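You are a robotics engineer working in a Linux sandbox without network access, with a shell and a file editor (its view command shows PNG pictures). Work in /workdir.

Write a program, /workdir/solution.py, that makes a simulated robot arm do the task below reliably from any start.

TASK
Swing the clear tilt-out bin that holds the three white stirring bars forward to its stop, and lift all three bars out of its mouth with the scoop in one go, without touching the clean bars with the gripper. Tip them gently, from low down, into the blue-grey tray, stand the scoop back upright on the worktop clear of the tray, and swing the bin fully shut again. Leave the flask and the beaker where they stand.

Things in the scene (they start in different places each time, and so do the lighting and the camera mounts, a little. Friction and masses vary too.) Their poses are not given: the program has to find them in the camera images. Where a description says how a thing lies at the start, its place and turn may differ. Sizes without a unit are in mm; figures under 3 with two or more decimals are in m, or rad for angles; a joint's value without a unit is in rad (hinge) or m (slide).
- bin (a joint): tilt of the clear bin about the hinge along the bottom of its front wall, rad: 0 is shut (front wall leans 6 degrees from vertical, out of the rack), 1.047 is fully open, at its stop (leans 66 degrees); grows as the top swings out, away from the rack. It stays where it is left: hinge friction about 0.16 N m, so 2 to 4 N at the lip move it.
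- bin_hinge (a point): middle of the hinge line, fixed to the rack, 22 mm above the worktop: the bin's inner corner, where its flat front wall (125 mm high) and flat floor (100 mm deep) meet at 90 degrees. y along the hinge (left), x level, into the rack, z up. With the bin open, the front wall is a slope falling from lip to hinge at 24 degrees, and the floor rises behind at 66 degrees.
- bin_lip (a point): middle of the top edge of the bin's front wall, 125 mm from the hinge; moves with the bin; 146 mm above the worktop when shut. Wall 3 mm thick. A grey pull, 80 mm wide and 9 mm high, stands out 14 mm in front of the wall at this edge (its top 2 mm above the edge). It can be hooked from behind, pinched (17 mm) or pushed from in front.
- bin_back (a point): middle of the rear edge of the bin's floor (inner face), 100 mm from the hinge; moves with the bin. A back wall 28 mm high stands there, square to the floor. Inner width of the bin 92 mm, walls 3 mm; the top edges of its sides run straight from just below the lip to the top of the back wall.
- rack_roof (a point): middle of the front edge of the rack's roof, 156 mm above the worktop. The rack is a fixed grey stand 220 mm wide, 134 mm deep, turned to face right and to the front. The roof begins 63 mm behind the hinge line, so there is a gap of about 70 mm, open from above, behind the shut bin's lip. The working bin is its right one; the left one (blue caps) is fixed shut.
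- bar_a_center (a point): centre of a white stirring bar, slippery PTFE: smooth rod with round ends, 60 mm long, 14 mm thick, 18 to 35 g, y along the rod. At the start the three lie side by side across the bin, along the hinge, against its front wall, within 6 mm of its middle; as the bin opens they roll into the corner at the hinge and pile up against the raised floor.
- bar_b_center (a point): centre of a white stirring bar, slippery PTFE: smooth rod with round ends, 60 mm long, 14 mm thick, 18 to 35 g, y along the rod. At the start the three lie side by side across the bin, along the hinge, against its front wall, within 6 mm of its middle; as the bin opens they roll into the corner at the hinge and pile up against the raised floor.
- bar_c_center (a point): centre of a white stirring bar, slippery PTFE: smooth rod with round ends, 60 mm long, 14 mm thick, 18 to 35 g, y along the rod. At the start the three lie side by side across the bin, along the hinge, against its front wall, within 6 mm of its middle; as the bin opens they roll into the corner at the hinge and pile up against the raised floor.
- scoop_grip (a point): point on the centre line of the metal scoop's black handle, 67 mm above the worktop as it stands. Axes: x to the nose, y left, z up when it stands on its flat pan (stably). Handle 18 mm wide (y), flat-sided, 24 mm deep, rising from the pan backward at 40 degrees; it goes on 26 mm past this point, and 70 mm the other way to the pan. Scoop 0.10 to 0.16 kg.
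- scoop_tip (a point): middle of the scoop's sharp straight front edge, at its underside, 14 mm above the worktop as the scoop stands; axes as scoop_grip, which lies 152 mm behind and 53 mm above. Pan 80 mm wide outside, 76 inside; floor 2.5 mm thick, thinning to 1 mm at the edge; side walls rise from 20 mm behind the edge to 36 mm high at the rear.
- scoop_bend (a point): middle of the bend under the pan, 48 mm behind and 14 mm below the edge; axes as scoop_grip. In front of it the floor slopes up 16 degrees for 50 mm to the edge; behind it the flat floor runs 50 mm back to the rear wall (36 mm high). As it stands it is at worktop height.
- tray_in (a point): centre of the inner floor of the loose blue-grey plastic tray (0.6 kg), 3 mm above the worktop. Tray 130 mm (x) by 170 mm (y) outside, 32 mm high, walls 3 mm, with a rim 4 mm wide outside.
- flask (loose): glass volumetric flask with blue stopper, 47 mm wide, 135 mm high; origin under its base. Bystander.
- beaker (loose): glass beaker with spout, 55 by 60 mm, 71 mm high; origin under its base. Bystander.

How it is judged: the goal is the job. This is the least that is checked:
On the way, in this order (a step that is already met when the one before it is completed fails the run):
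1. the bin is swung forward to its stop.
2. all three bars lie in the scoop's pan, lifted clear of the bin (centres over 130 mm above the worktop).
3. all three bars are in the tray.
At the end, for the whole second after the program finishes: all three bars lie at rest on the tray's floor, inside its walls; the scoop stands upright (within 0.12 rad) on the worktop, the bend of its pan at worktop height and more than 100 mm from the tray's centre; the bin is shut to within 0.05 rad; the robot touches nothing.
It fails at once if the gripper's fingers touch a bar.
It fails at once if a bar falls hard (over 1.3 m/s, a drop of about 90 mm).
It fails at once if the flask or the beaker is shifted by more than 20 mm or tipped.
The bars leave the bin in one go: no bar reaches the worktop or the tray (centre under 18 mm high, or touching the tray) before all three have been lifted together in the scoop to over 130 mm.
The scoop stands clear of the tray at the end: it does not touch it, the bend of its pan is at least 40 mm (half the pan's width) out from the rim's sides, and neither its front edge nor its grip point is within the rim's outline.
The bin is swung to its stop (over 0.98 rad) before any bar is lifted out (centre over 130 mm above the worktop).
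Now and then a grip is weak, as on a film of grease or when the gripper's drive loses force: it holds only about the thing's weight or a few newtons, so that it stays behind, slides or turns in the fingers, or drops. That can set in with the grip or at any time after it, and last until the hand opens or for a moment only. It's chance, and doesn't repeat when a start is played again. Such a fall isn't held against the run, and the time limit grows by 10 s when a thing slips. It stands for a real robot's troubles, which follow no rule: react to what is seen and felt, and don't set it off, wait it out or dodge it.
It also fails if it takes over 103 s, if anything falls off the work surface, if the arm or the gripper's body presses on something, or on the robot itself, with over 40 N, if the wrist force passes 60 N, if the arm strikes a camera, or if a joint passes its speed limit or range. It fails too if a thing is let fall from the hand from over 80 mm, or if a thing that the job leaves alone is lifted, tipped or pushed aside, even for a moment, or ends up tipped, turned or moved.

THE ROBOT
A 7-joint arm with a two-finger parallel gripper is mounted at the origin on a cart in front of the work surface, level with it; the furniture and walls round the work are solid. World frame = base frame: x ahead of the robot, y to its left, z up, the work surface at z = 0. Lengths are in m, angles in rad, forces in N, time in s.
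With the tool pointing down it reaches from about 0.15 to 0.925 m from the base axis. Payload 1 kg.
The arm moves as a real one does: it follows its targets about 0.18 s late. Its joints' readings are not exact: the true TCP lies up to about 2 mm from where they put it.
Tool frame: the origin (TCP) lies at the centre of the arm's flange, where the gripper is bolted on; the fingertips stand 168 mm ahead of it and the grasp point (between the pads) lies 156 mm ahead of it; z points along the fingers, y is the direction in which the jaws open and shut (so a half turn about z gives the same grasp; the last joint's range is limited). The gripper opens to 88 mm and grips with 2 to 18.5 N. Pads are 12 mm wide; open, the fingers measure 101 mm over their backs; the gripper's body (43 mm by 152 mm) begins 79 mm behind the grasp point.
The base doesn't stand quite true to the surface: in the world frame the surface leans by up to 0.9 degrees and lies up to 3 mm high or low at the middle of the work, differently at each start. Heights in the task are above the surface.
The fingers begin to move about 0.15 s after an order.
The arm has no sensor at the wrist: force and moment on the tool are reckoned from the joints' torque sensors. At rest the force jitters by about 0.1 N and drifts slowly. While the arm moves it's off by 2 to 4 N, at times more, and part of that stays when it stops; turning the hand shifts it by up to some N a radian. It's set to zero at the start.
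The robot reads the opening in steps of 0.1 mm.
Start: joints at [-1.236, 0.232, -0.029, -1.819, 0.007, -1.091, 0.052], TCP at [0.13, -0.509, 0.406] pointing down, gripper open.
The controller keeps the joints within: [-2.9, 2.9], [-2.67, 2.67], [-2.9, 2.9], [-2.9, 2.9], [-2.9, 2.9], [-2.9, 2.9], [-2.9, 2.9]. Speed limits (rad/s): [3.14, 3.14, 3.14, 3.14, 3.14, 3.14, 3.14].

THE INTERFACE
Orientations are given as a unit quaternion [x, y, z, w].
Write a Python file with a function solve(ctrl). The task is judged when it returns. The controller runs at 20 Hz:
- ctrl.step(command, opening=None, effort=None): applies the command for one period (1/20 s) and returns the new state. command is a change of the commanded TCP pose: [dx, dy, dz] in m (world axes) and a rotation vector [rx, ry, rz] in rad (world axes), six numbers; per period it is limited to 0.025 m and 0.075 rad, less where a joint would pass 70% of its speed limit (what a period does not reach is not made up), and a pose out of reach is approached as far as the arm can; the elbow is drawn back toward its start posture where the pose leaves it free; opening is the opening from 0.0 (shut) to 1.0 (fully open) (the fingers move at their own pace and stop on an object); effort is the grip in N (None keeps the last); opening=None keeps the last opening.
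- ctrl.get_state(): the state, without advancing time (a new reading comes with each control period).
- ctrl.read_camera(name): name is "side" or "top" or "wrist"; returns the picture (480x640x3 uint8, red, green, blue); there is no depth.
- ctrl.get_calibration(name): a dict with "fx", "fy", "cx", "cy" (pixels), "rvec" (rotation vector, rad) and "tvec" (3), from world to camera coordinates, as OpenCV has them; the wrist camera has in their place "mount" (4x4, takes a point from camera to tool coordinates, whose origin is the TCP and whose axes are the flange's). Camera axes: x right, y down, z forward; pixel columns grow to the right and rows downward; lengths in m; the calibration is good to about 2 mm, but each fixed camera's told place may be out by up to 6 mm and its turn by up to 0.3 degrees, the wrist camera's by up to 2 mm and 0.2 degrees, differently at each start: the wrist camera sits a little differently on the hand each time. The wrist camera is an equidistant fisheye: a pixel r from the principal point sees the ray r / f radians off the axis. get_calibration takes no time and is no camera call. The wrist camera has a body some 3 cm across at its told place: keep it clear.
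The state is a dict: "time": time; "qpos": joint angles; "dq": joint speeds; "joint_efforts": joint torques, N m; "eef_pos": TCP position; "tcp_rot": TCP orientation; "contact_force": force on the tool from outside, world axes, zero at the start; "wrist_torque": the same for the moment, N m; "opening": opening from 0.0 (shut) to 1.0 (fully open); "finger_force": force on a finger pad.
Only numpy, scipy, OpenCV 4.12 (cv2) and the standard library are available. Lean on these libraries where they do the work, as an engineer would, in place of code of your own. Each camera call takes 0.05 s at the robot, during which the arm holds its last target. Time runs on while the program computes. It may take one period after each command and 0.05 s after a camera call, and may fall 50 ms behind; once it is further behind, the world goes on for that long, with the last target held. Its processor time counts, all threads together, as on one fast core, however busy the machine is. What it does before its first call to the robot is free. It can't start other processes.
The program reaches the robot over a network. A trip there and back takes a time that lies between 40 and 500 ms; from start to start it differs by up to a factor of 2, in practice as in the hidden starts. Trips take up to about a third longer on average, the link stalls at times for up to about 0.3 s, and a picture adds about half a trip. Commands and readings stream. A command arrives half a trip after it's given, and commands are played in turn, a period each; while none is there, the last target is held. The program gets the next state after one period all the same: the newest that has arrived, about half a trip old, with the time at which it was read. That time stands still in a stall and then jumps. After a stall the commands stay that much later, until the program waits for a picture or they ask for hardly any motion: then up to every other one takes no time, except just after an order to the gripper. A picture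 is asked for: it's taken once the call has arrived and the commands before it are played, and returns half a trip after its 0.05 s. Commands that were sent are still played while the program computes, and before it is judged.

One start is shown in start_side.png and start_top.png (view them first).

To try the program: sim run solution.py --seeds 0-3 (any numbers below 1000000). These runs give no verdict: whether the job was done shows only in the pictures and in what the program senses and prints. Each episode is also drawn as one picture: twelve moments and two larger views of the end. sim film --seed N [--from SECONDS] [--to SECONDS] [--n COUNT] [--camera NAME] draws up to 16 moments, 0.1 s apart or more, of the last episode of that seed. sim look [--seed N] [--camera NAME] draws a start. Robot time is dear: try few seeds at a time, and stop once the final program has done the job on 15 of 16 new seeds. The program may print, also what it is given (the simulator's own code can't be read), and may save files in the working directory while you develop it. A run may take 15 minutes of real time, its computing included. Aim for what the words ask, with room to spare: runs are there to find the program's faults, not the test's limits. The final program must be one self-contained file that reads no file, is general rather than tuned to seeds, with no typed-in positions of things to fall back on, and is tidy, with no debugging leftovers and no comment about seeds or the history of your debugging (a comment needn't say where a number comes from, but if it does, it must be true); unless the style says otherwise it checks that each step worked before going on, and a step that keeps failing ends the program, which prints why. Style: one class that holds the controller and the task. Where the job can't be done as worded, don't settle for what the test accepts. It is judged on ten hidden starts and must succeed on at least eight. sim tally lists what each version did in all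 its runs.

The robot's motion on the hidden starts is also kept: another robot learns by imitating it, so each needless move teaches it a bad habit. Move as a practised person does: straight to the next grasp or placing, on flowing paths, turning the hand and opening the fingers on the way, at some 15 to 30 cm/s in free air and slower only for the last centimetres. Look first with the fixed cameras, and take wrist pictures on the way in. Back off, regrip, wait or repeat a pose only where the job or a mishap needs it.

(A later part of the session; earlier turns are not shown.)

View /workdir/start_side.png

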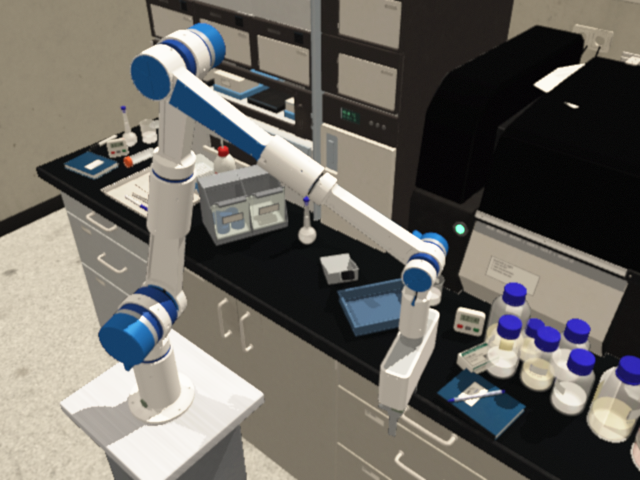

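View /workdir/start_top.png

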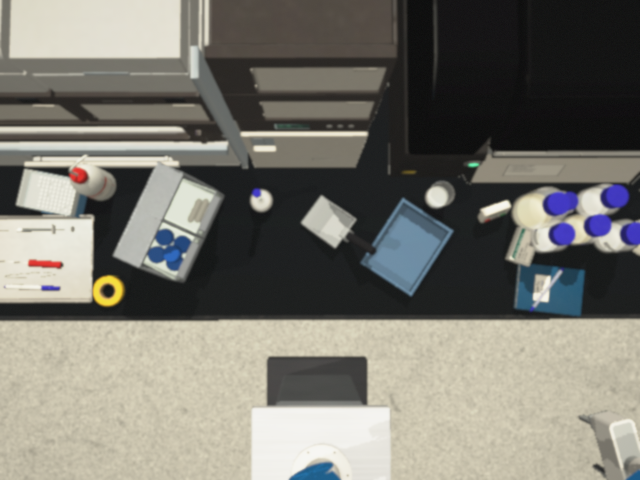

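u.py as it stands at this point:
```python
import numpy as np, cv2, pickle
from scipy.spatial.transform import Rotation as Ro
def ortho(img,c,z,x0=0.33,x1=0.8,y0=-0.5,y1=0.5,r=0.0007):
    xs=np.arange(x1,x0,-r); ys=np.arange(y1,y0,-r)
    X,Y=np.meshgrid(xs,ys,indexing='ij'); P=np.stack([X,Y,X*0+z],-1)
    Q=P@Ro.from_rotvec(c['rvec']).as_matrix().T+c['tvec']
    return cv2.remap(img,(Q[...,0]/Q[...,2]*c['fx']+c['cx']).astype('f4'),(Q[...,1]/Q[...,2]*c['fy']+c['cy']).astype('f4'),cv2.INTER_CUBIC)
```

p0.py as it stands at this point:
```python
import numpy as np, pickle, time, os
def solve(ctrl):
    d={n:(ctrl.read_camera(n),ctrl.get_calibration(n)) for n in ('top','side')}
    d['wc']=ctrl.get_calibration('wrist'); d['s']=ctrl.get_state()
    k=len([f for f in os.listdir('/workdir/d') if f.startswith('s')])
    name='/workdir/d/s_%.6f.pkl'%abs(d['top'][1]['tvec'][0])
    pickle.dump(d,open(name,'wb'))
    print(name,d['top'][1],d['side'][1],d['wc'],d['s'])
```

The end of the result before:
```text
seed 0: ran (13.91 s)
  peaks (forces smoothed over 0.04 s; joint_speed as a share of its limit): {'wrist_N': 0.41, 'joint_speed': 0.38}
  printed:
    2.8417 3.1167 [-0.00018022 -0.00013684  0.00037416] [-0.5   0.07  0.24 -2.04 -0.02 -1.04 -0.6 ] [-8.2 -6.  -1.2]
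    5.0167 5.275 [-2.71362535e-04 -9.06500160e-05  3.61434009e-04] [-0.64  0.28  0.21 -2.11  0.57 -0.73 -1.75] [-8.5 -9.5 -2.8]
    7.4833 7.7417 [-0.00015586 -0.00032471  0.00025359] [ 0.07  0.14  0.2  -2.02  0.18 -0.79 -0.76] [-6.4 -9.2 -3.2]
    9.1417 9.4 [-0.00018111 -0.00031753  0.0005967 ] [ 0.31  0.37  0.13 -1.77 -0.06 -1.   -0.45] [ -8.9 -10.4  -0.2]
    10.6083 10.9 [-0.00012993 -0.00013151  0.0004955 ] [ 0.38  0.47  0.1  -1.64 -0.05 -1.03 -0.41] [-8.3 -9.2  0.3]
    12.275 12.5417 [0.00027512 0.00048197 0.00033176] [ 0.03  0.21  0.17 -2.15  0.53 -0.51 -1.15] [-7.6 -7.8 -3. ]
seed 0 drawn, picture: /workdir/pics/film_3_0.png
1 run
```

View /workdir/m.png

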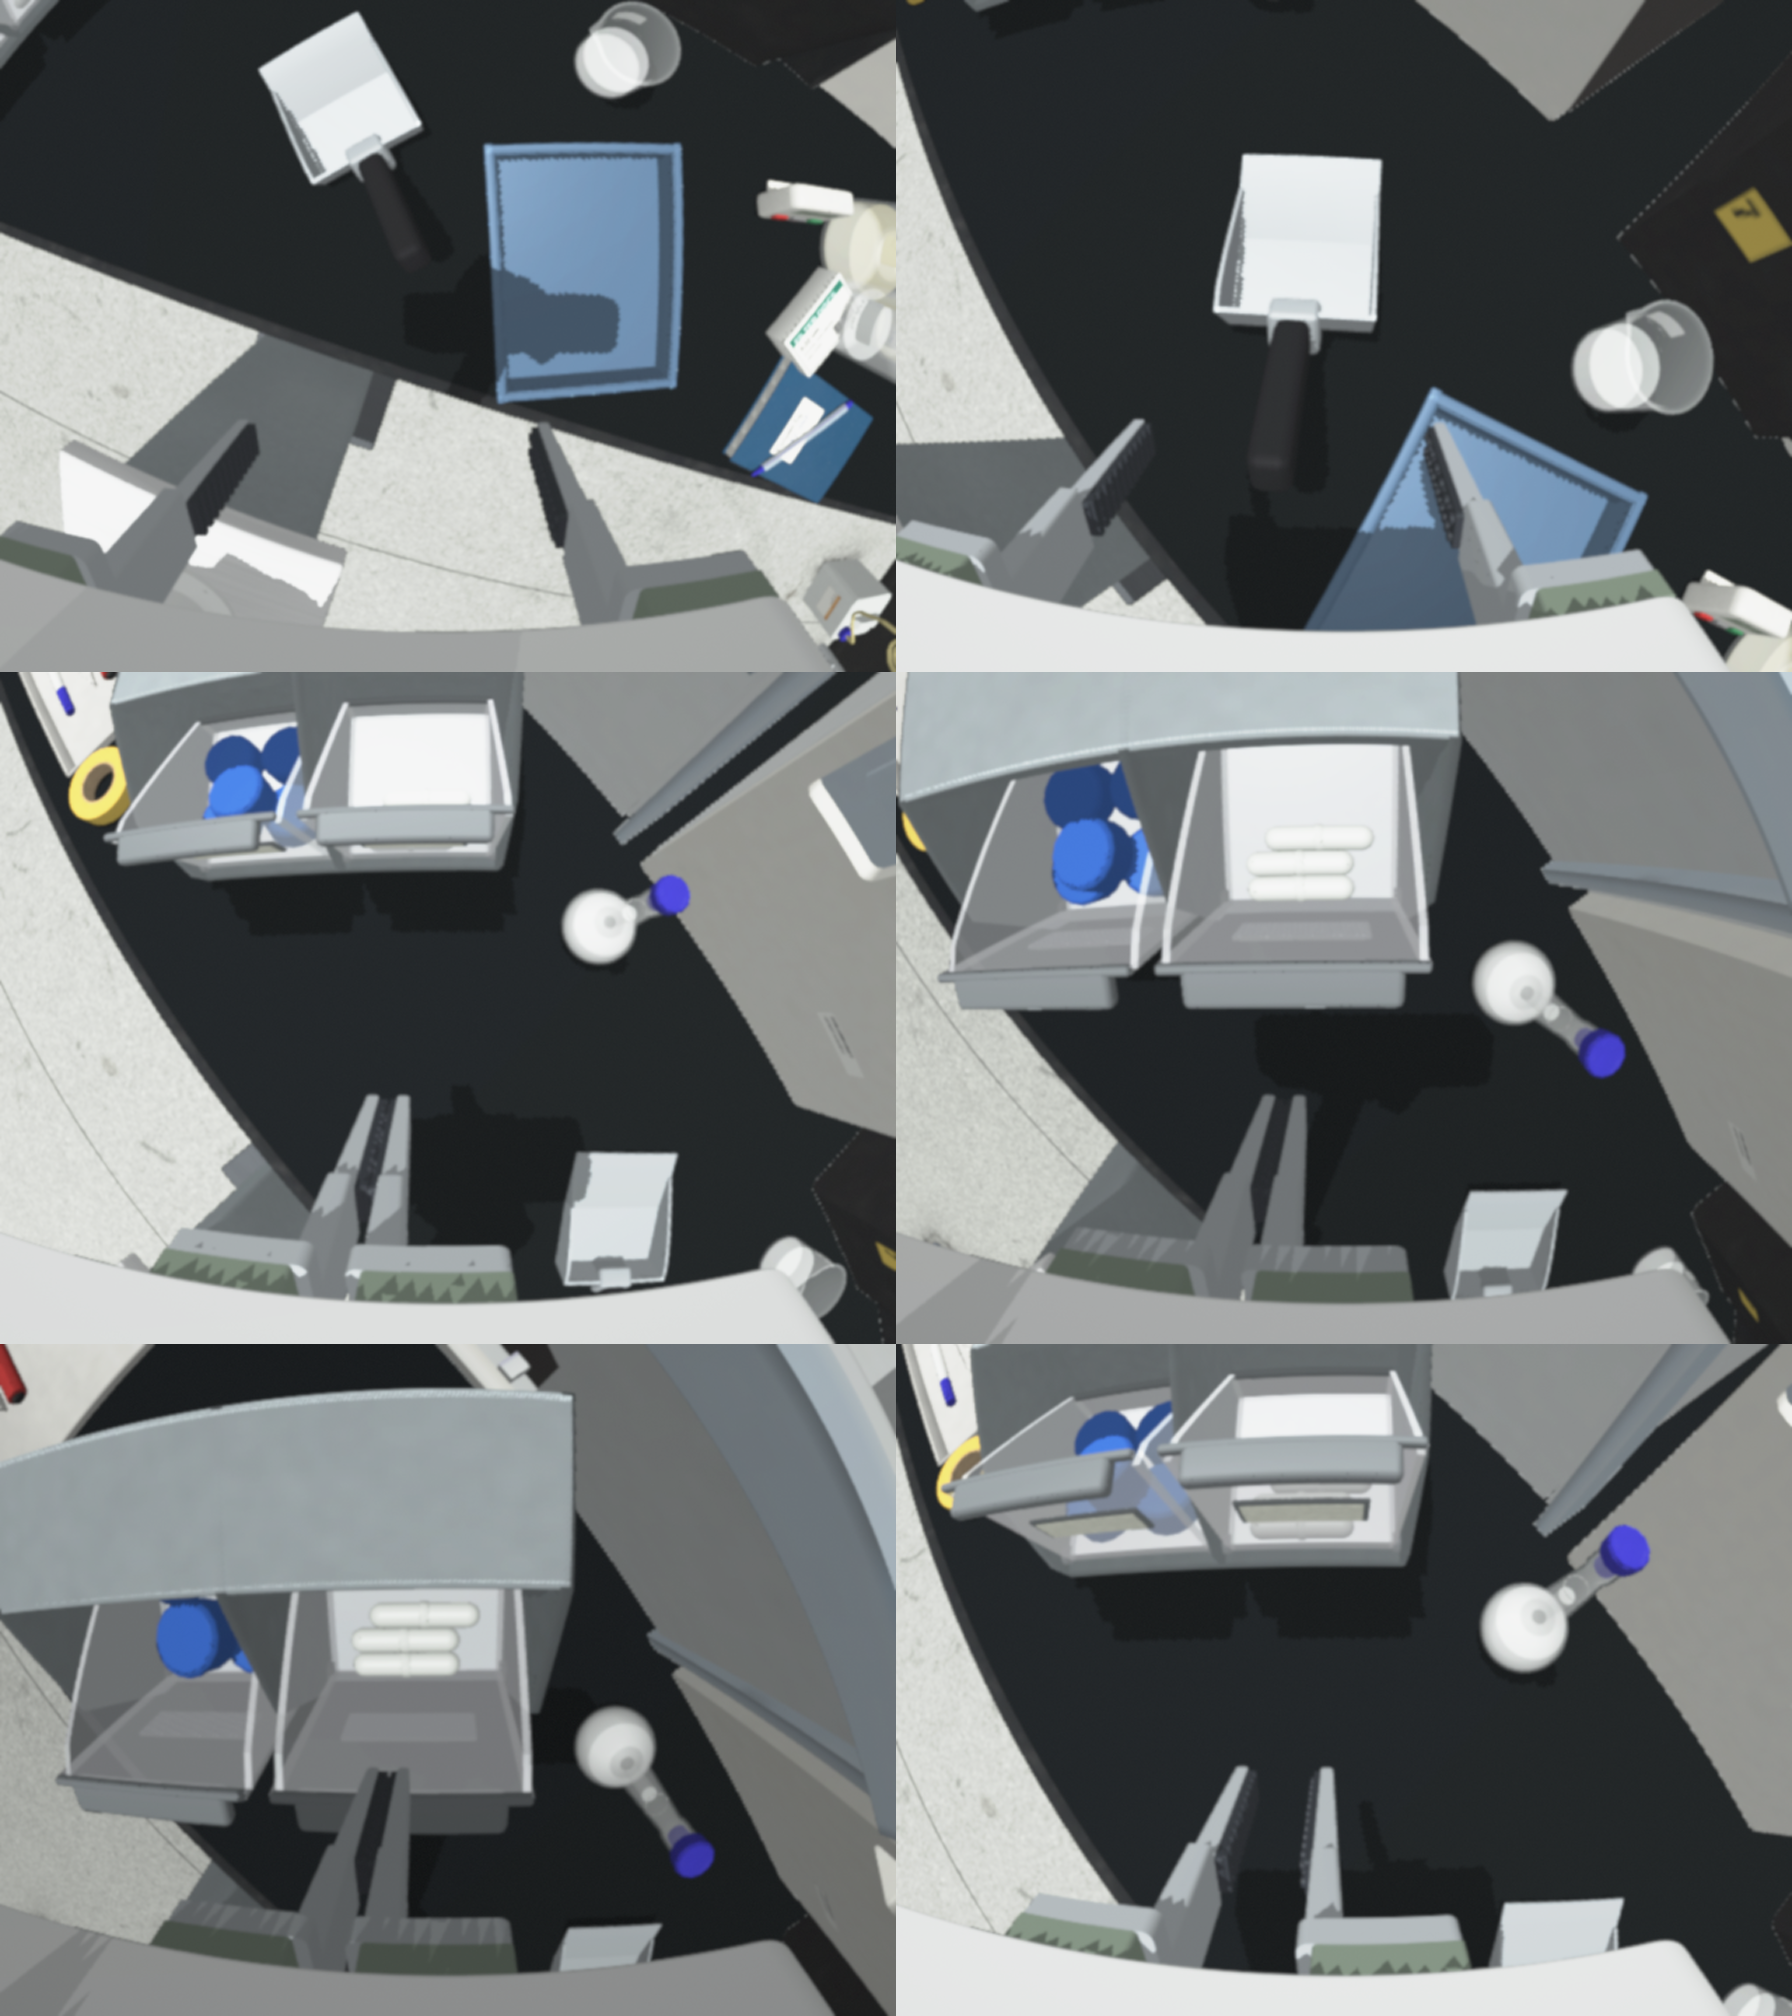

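```bash
cd /workdir; python3 -c "
from u import *
l,p,c=pickle.load(open('d/p1.pkl','rb'))
def crop(i,x,y,w,h,f):
  o=cv2.resize(p[i][0][y:y+h,x:x+w],None,fx=f,fy=f,interpolation=cv2.INTER_CUBIC); return o
cv2.imwrite('m.png',np.vstack([crop(3,0,0,450,260,4),crop(5,0,0,450,190,4)])[...,::-1])
cv2.imwrite('m2.png',np.hstack([crop(1,200,90,180,270,5),crop(0,160,0,180,270,5)])[...,::-1])
for s,pp,q in l[::6]: print(round(s['time'],2),((s['eef_pos']-pp)*1000).round(1),s['contact_force'].round(1),round(s['opening'],2))
"
```

View /workdir/m.png

View /workdir/m2.png

View /workdir/pics/film_3_0.png

```text
0.0 [-0.3 -0.4  0. ] [0. 0. 0.] 1.0
0.27 [-15.3 -19.    0.7] [-0.  -0.8 -0.1] 1.0
0.57 [-35.2 -43.5   1.6] [-1.3  1.  -2.5] 1.0
0.88 [-48.4 -60.4   2.1] [-3.4 -0.7 -0.4] 1.0
1.18 [-55.7 -69.6   2.5] [-4.2  1.  -0.9] 1.0
1.49 [-55.  -68.9   2.6] [-5.4 -1.1 -0.8] 1.0
1.77 [-52.  -64.9   2.4] [-7.2 -2.6 -0.6] 1.0
2.08 [-40.4 -48.1   2.2] [-9.5 -4.1 -0.4] 1.0
2.39 [-19.6 -21.5   1.3] [-9.4 -5.  -1.1] 1.0
2.69 [-1.8 -1.2  0.5] [-9.4 -6.3 -1.1] 1.0
3.27 [-0.4  1.   3.9] [-8.2 -6.2 -0.7] 1.0
3.58 [-0.7  6.3 23.6] [-9.8 -5.3 -0.9] 1.0
3.88 [-1.3 11.1 36.8] [-9.2 -6.2 -1.3] 1.0
4.17 [-1.4 11.5 37.6] [-8.6 -7.  -2. ] 1.0
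4.46 [-1.4  7.4 27.7] [-7.1 -8.8 -1.3] 1.0
4.77 [-0.   0.9  6.2] [-7.8 -9.  -3.5] 1.0
5.32 [-0.5 -0.7  0.1] [-8.1 -9.2 -3.4] 1.0
5.62 [ -4.6 -27.6  -9.6] [-8.8 -9.3 -3.1] 0.97
5.93 [ -8.8 -58.1 -19.5] [-7.4 -9.4 -3.8] 0.33
6.22 [-12.  -78.2 -25.8] [ -6.8 -10.6  -3.5] 0.01
6.53 [-12.  -73.  -24.9] [-7.7 -9.8 -3.4] 0.01
6.83 [ -9.  -54.4 -18.6] [-7.3 -9.4 -4.2] 0.01
7.12 [ -4.  -20.3  -6.3] [-8.1 -8.3 -0.7] 0.01
7.42 [-0.9 -1.   0. ] [ -7.8 -10.6  -2.8] 0.01
7.97 [-11.8 -15.    4.2] [-6.4 -9.6 -2.8] 0.01
8.29 [-30.2 -39.3  10.5] [ -8.7 -10.4  -0.6] 0.01
8.57 [-30.  -39.   10.5] [-8.  -9.8 -0.9] 0.01
8.88 [-6.7 -8.4  2.2] [-8.2 -8.7 -1.3] 0.01
9.45 [-0.5 -0.7  0.6] [ -9.1 -10.4  -0.2] 0.01
9.76 [-13.9 -17.8   4.4] [ -8.7 -11.3  -0.5] 0.01
10.06 [-20.1 -25.8   6.2] [-7.6 -8.7  0. ] 0.01
10.33 [-7.2 -9.   2.3] [-7.9 -9.4 -0.1] 0.01
10.94 [0.8 1.  0.7] [-8.3 -9.3  0.1] 0.01
11.25 [33.6 44.  11.4] [-8.9 -9.4 -0.8] 0.09
11.55 [55.6 72.7 19.1] [-8.  -8.3 -2.2] 0.2
11.84 [39.  48.8 13.5] [ -7.5 -10.2  -2.8] 0.2
12.14 [4.4 4.5 1.7] [-7.1 -9.2 -3.4] 0.2
```

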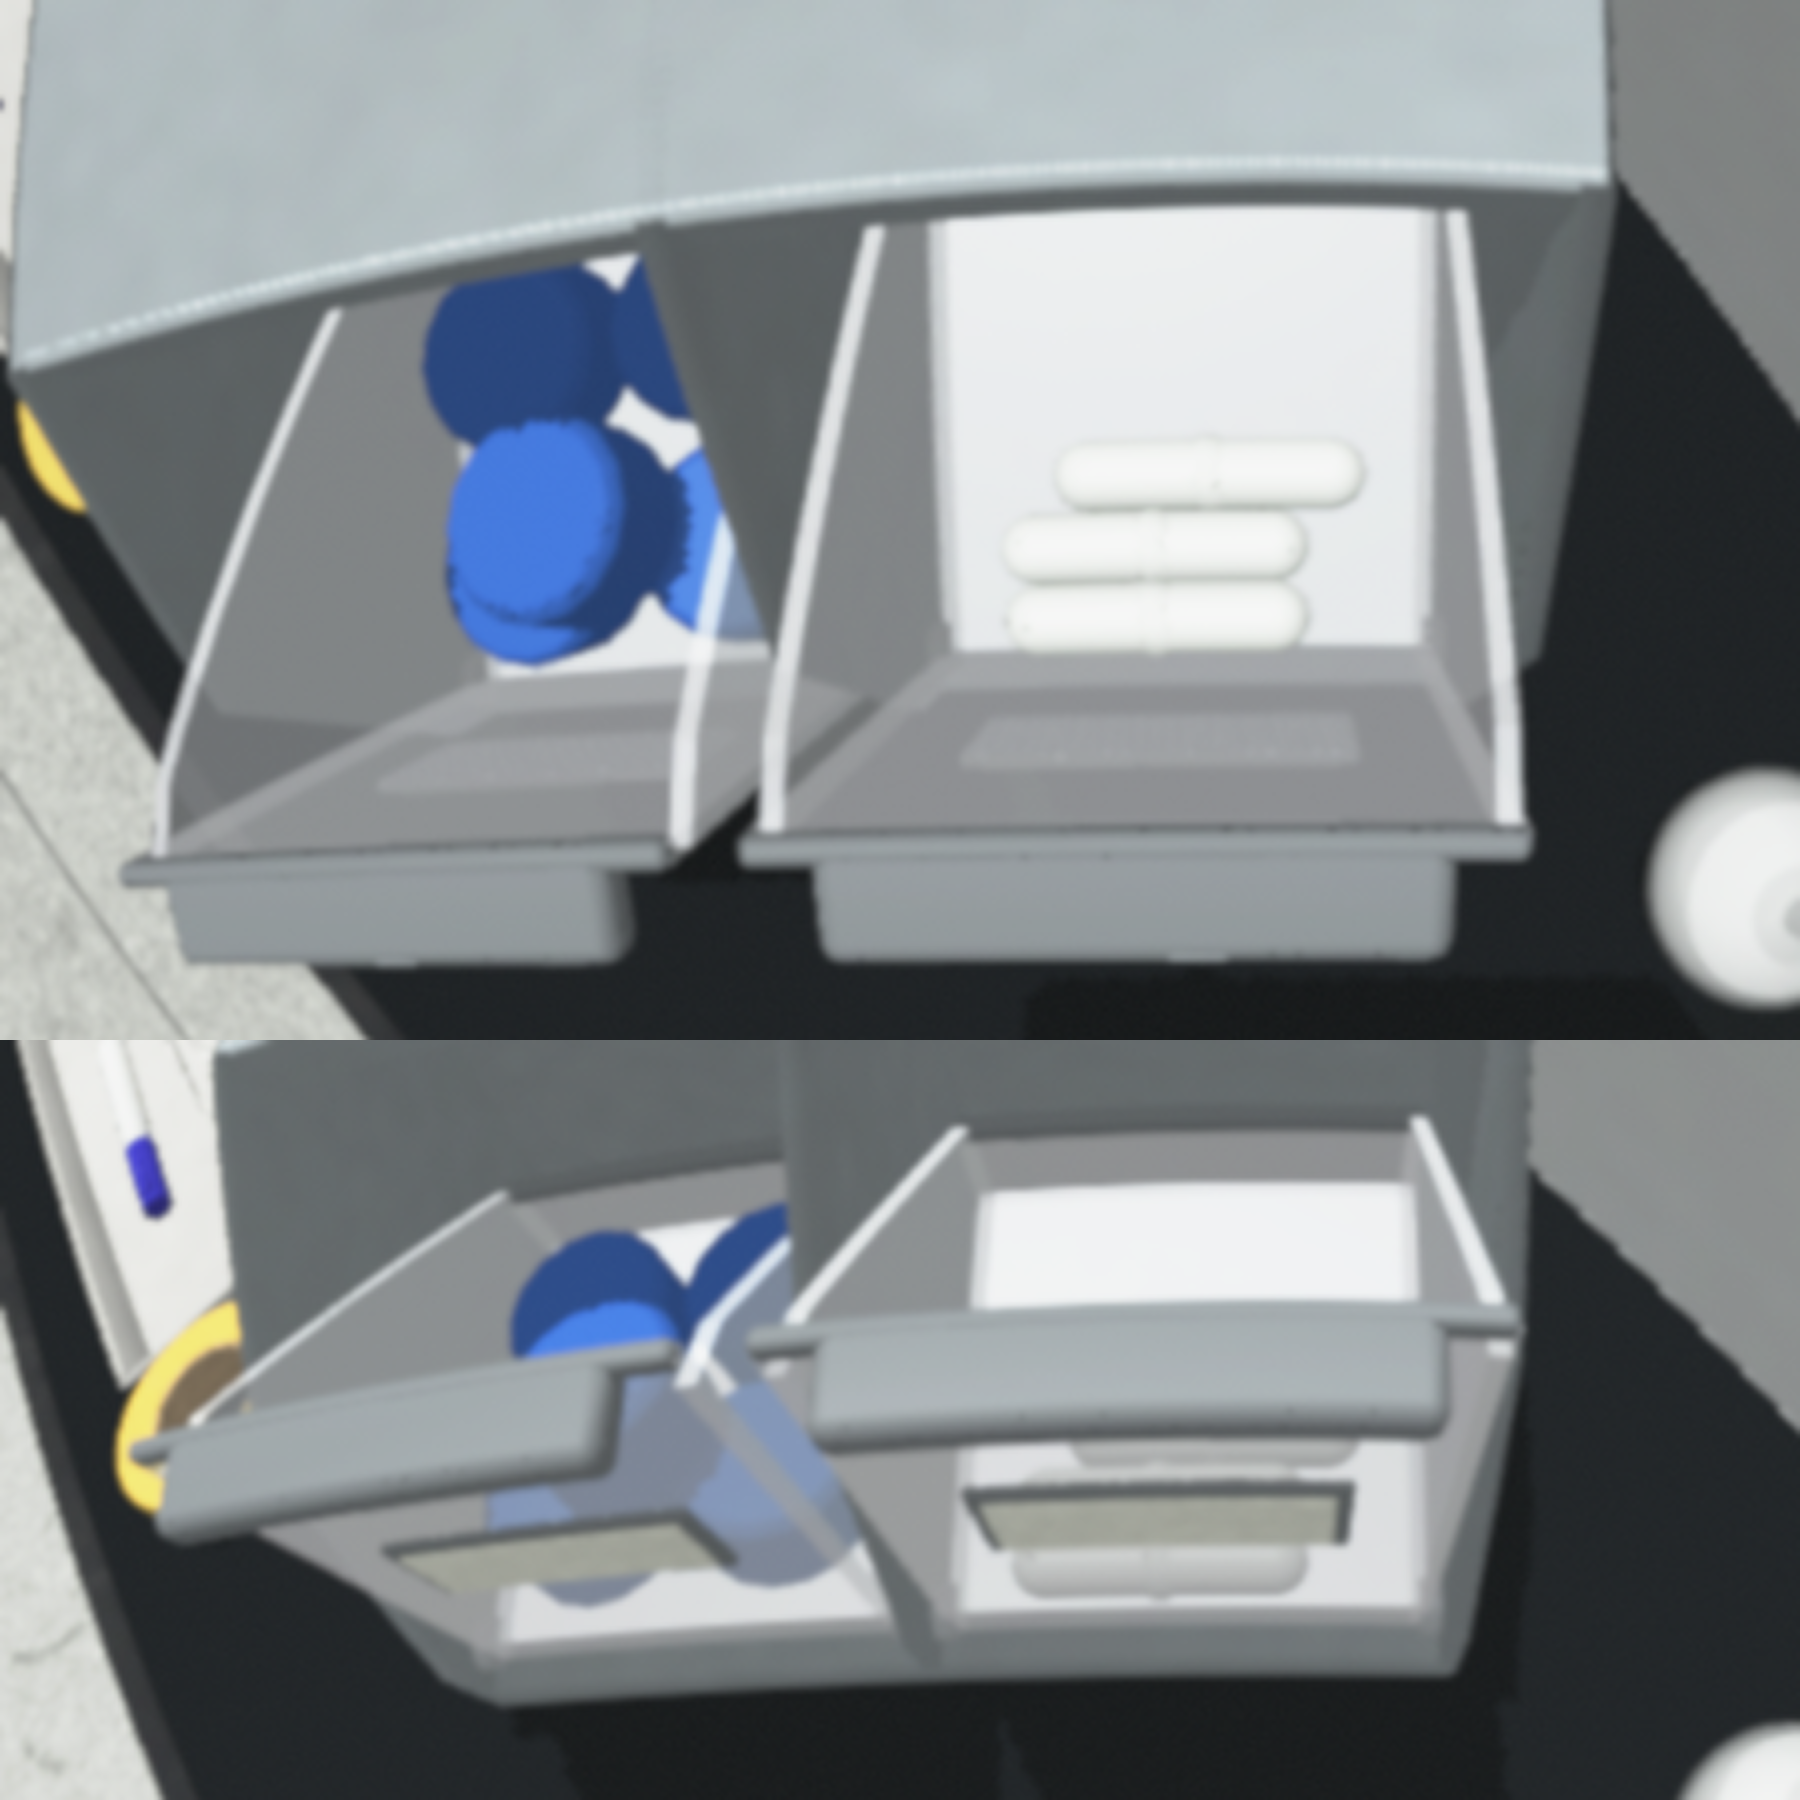

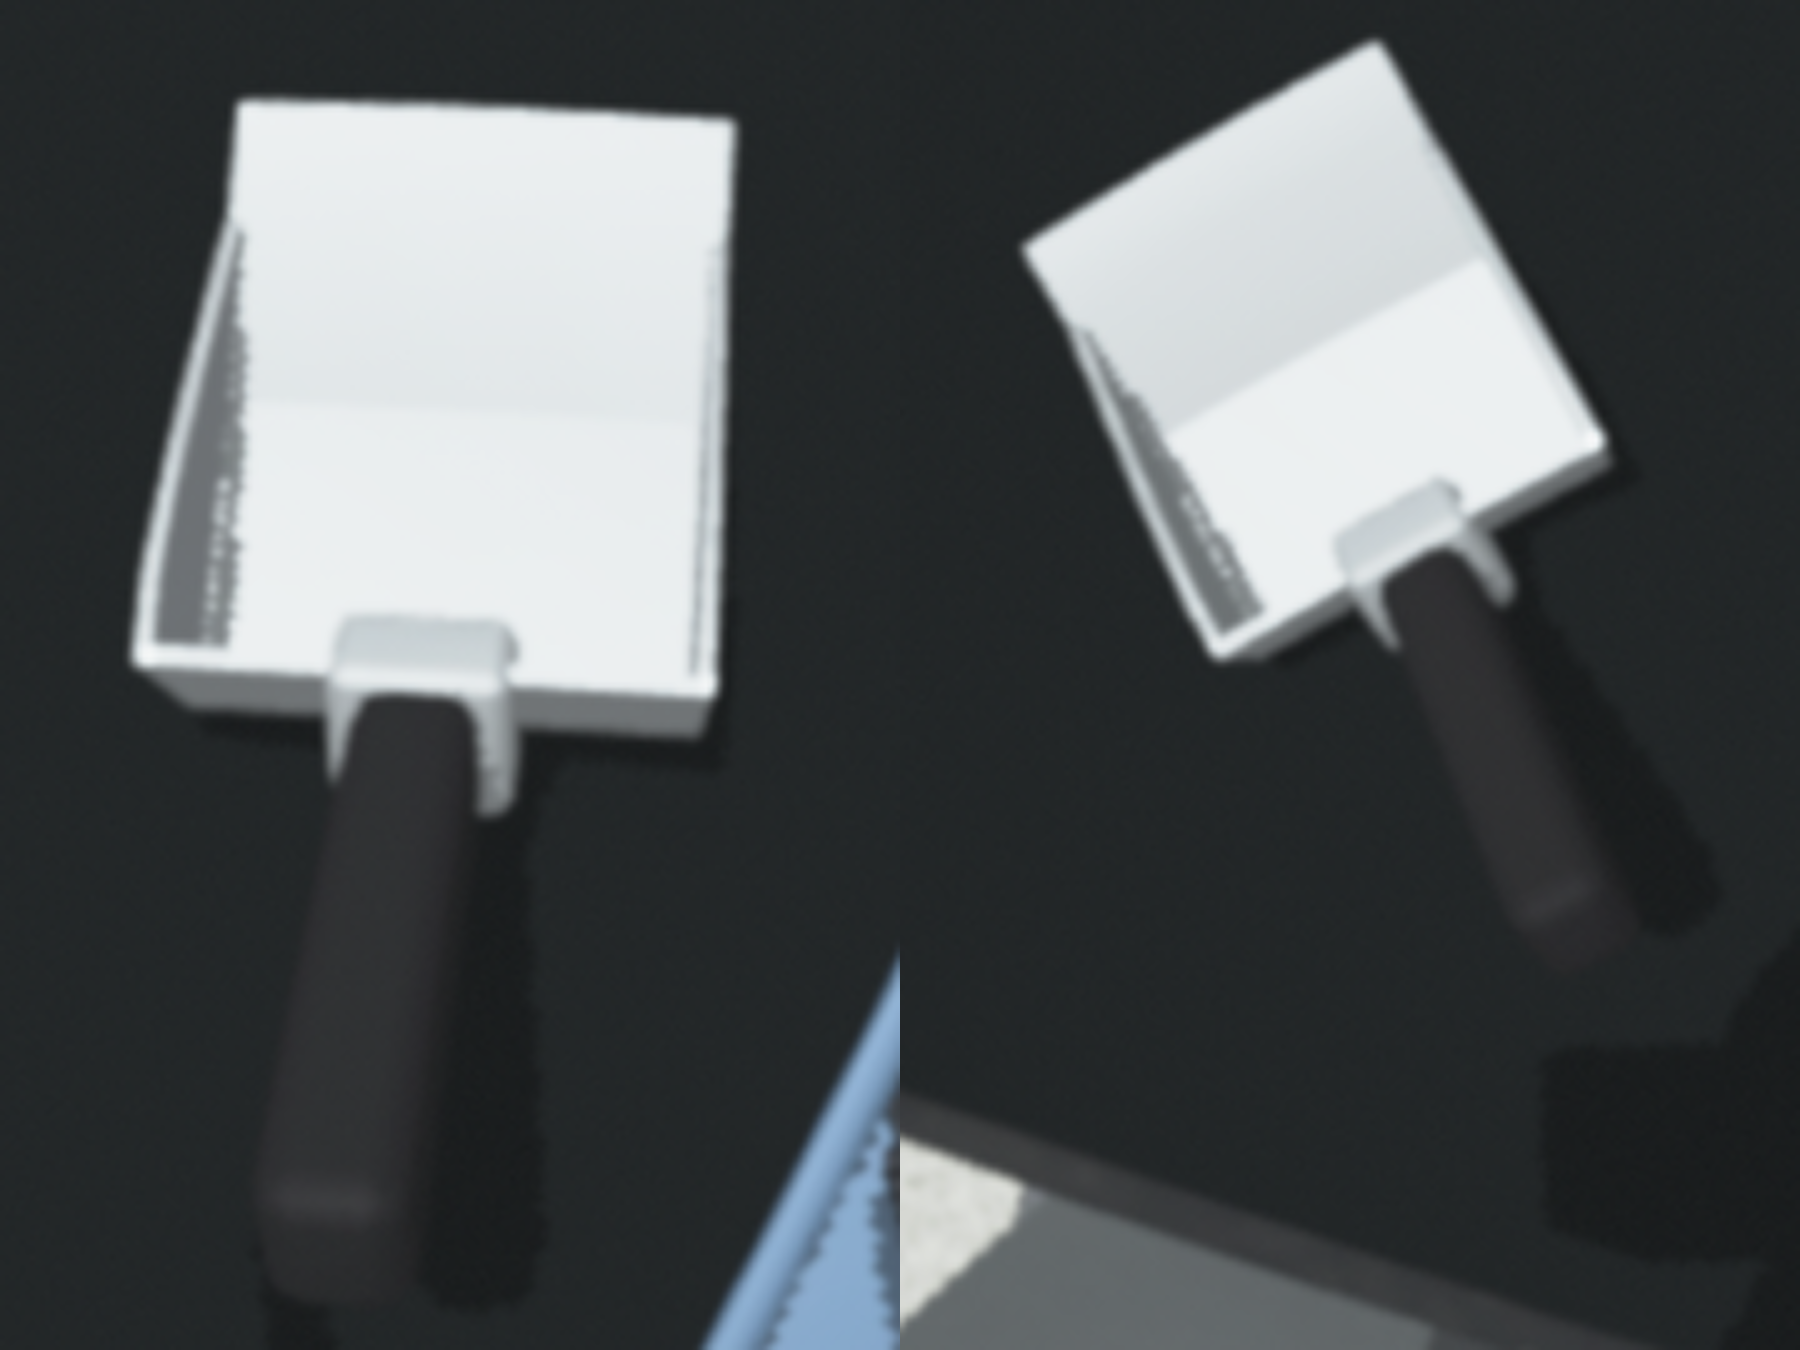

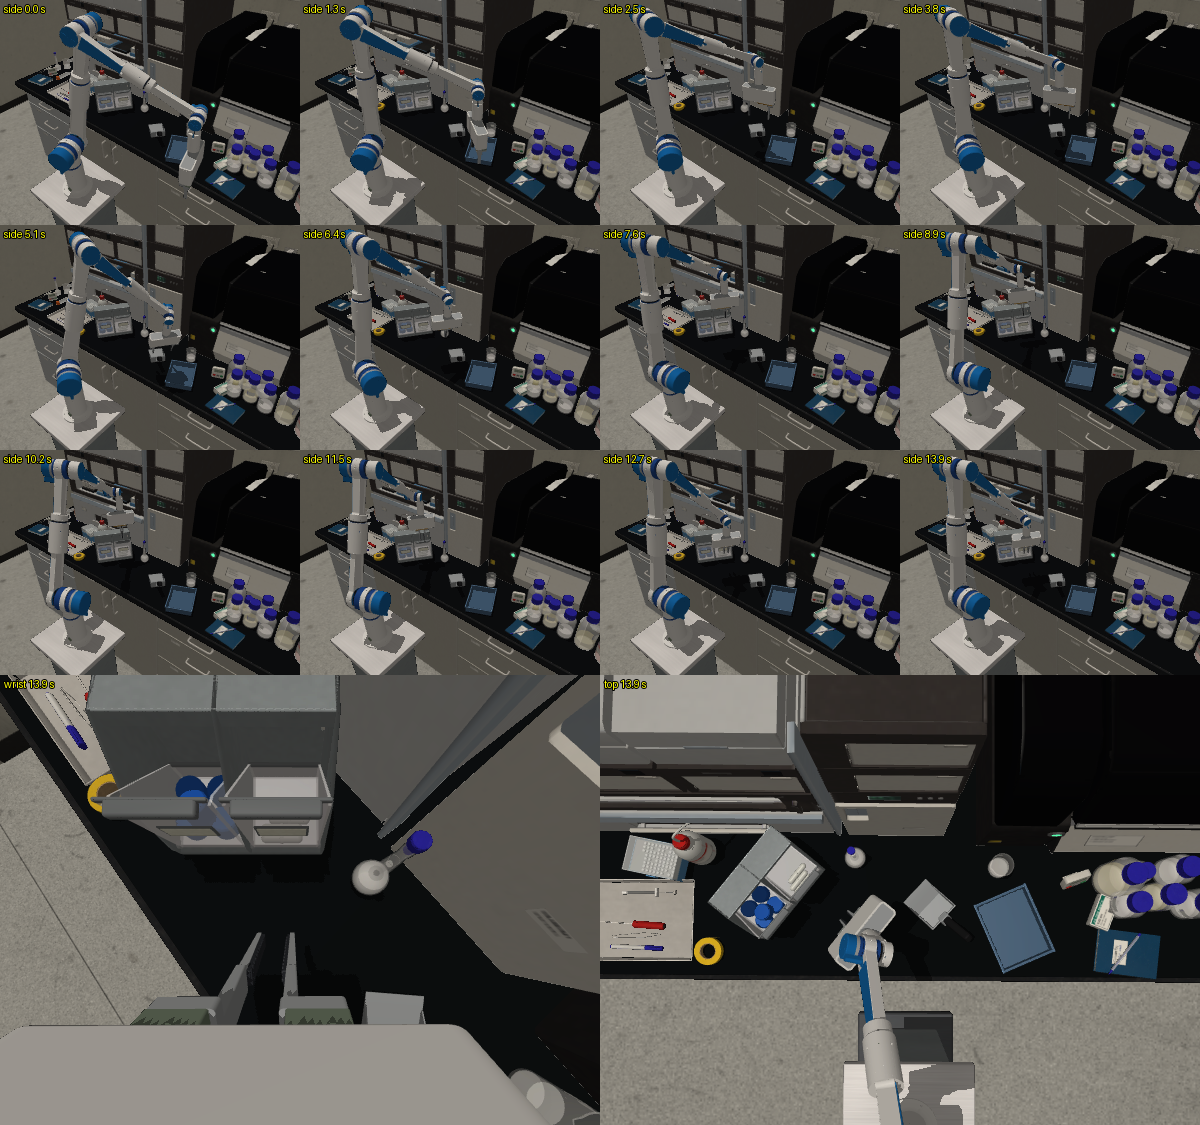

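```bash
cd /workdir; sed -i "s/    print(name.*/    print(name)/" p0.py; sim run p0.py --seeds 2-19 | grep -E "seed.*ran|pkl" | paste - - | awk '{print $2,$6}' > d/names.txt; cat d/names.txt | while read s f; do mv $f d/start${s%:}.pkl; done; mv d/s_0.023912.pkl d/start0.pkl; mv d/s_0.017267.pkl d/start1.pkl; ls d
cat >> u.py <<'E'
def wcam(s,c):
    T=np.eye(4);T[:3,:3]=Ro.from_quat(s['tcp_rot']).as_matrix();T[:3,3]=s['eef_pos'];return T@c['mount']
def ray(T,c,u,v):
    d=np.array([(u-c['cx'])/c['fx'],(v-c['cy'])/c['fy']]);r=np.linalg.norm(d)
    return T[:3,3],T[:3,:3]@np.r_[d/r*np.sin(r),np.cos(r)]
def tri(rs):
    A=sum(np.eye(3)-np.outer(d,d) for o,d in rs);b=sum((np.eye(3)-np.outer(d,d))@o for o,d in rs);p=np.linalg.solve(A,b)
    return p,max(np.linalg.norm(np.cross(p-o,d)) for o,d in rs)
E
python3 -c "
from u import *
im=[]
for s in range(20):
  d=pickle.load(open(f'd/start{s}.pkl','rb')); im.append(ortho(*d['top'],0,0.33,0.77,-.5,.55,.00175))
cv2.imwrite('m.png',np.vstack([np.hstack(im[i:i+3]) for i in range(2,20,3)])[...,::-1])
l,p,c=pickle.load(open('d/p1.pkl','rb'))
def crop(i,x,y,w,h,f):
  o=cv2.resize(p[i][0][y:y+h,x:x+w],None,fx=f,fy=f,interpolation=cv2.INTER_CUBIC); return o
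cv2.imwrite('m2.png',np.vstack([crop(4,0,0,450,380,4)])[...,::-1])
"
```

View /workdir/m.png

View /workdir/m2.png

```text
names.txt
p1.pkl
start0.pkl
start1.pkl
start10.pkl
start11.pkl
start12.pkl
start13.pkl
start14.pkl
start15.pkl
start16.pkl
start17.pkl
start18.pkl
start19.pkl
start2.pkl
start3.pkl
start4.pkl
start5.pkl
start6.pkl
start7.pkl
start8.pkl
start9.pkl
```

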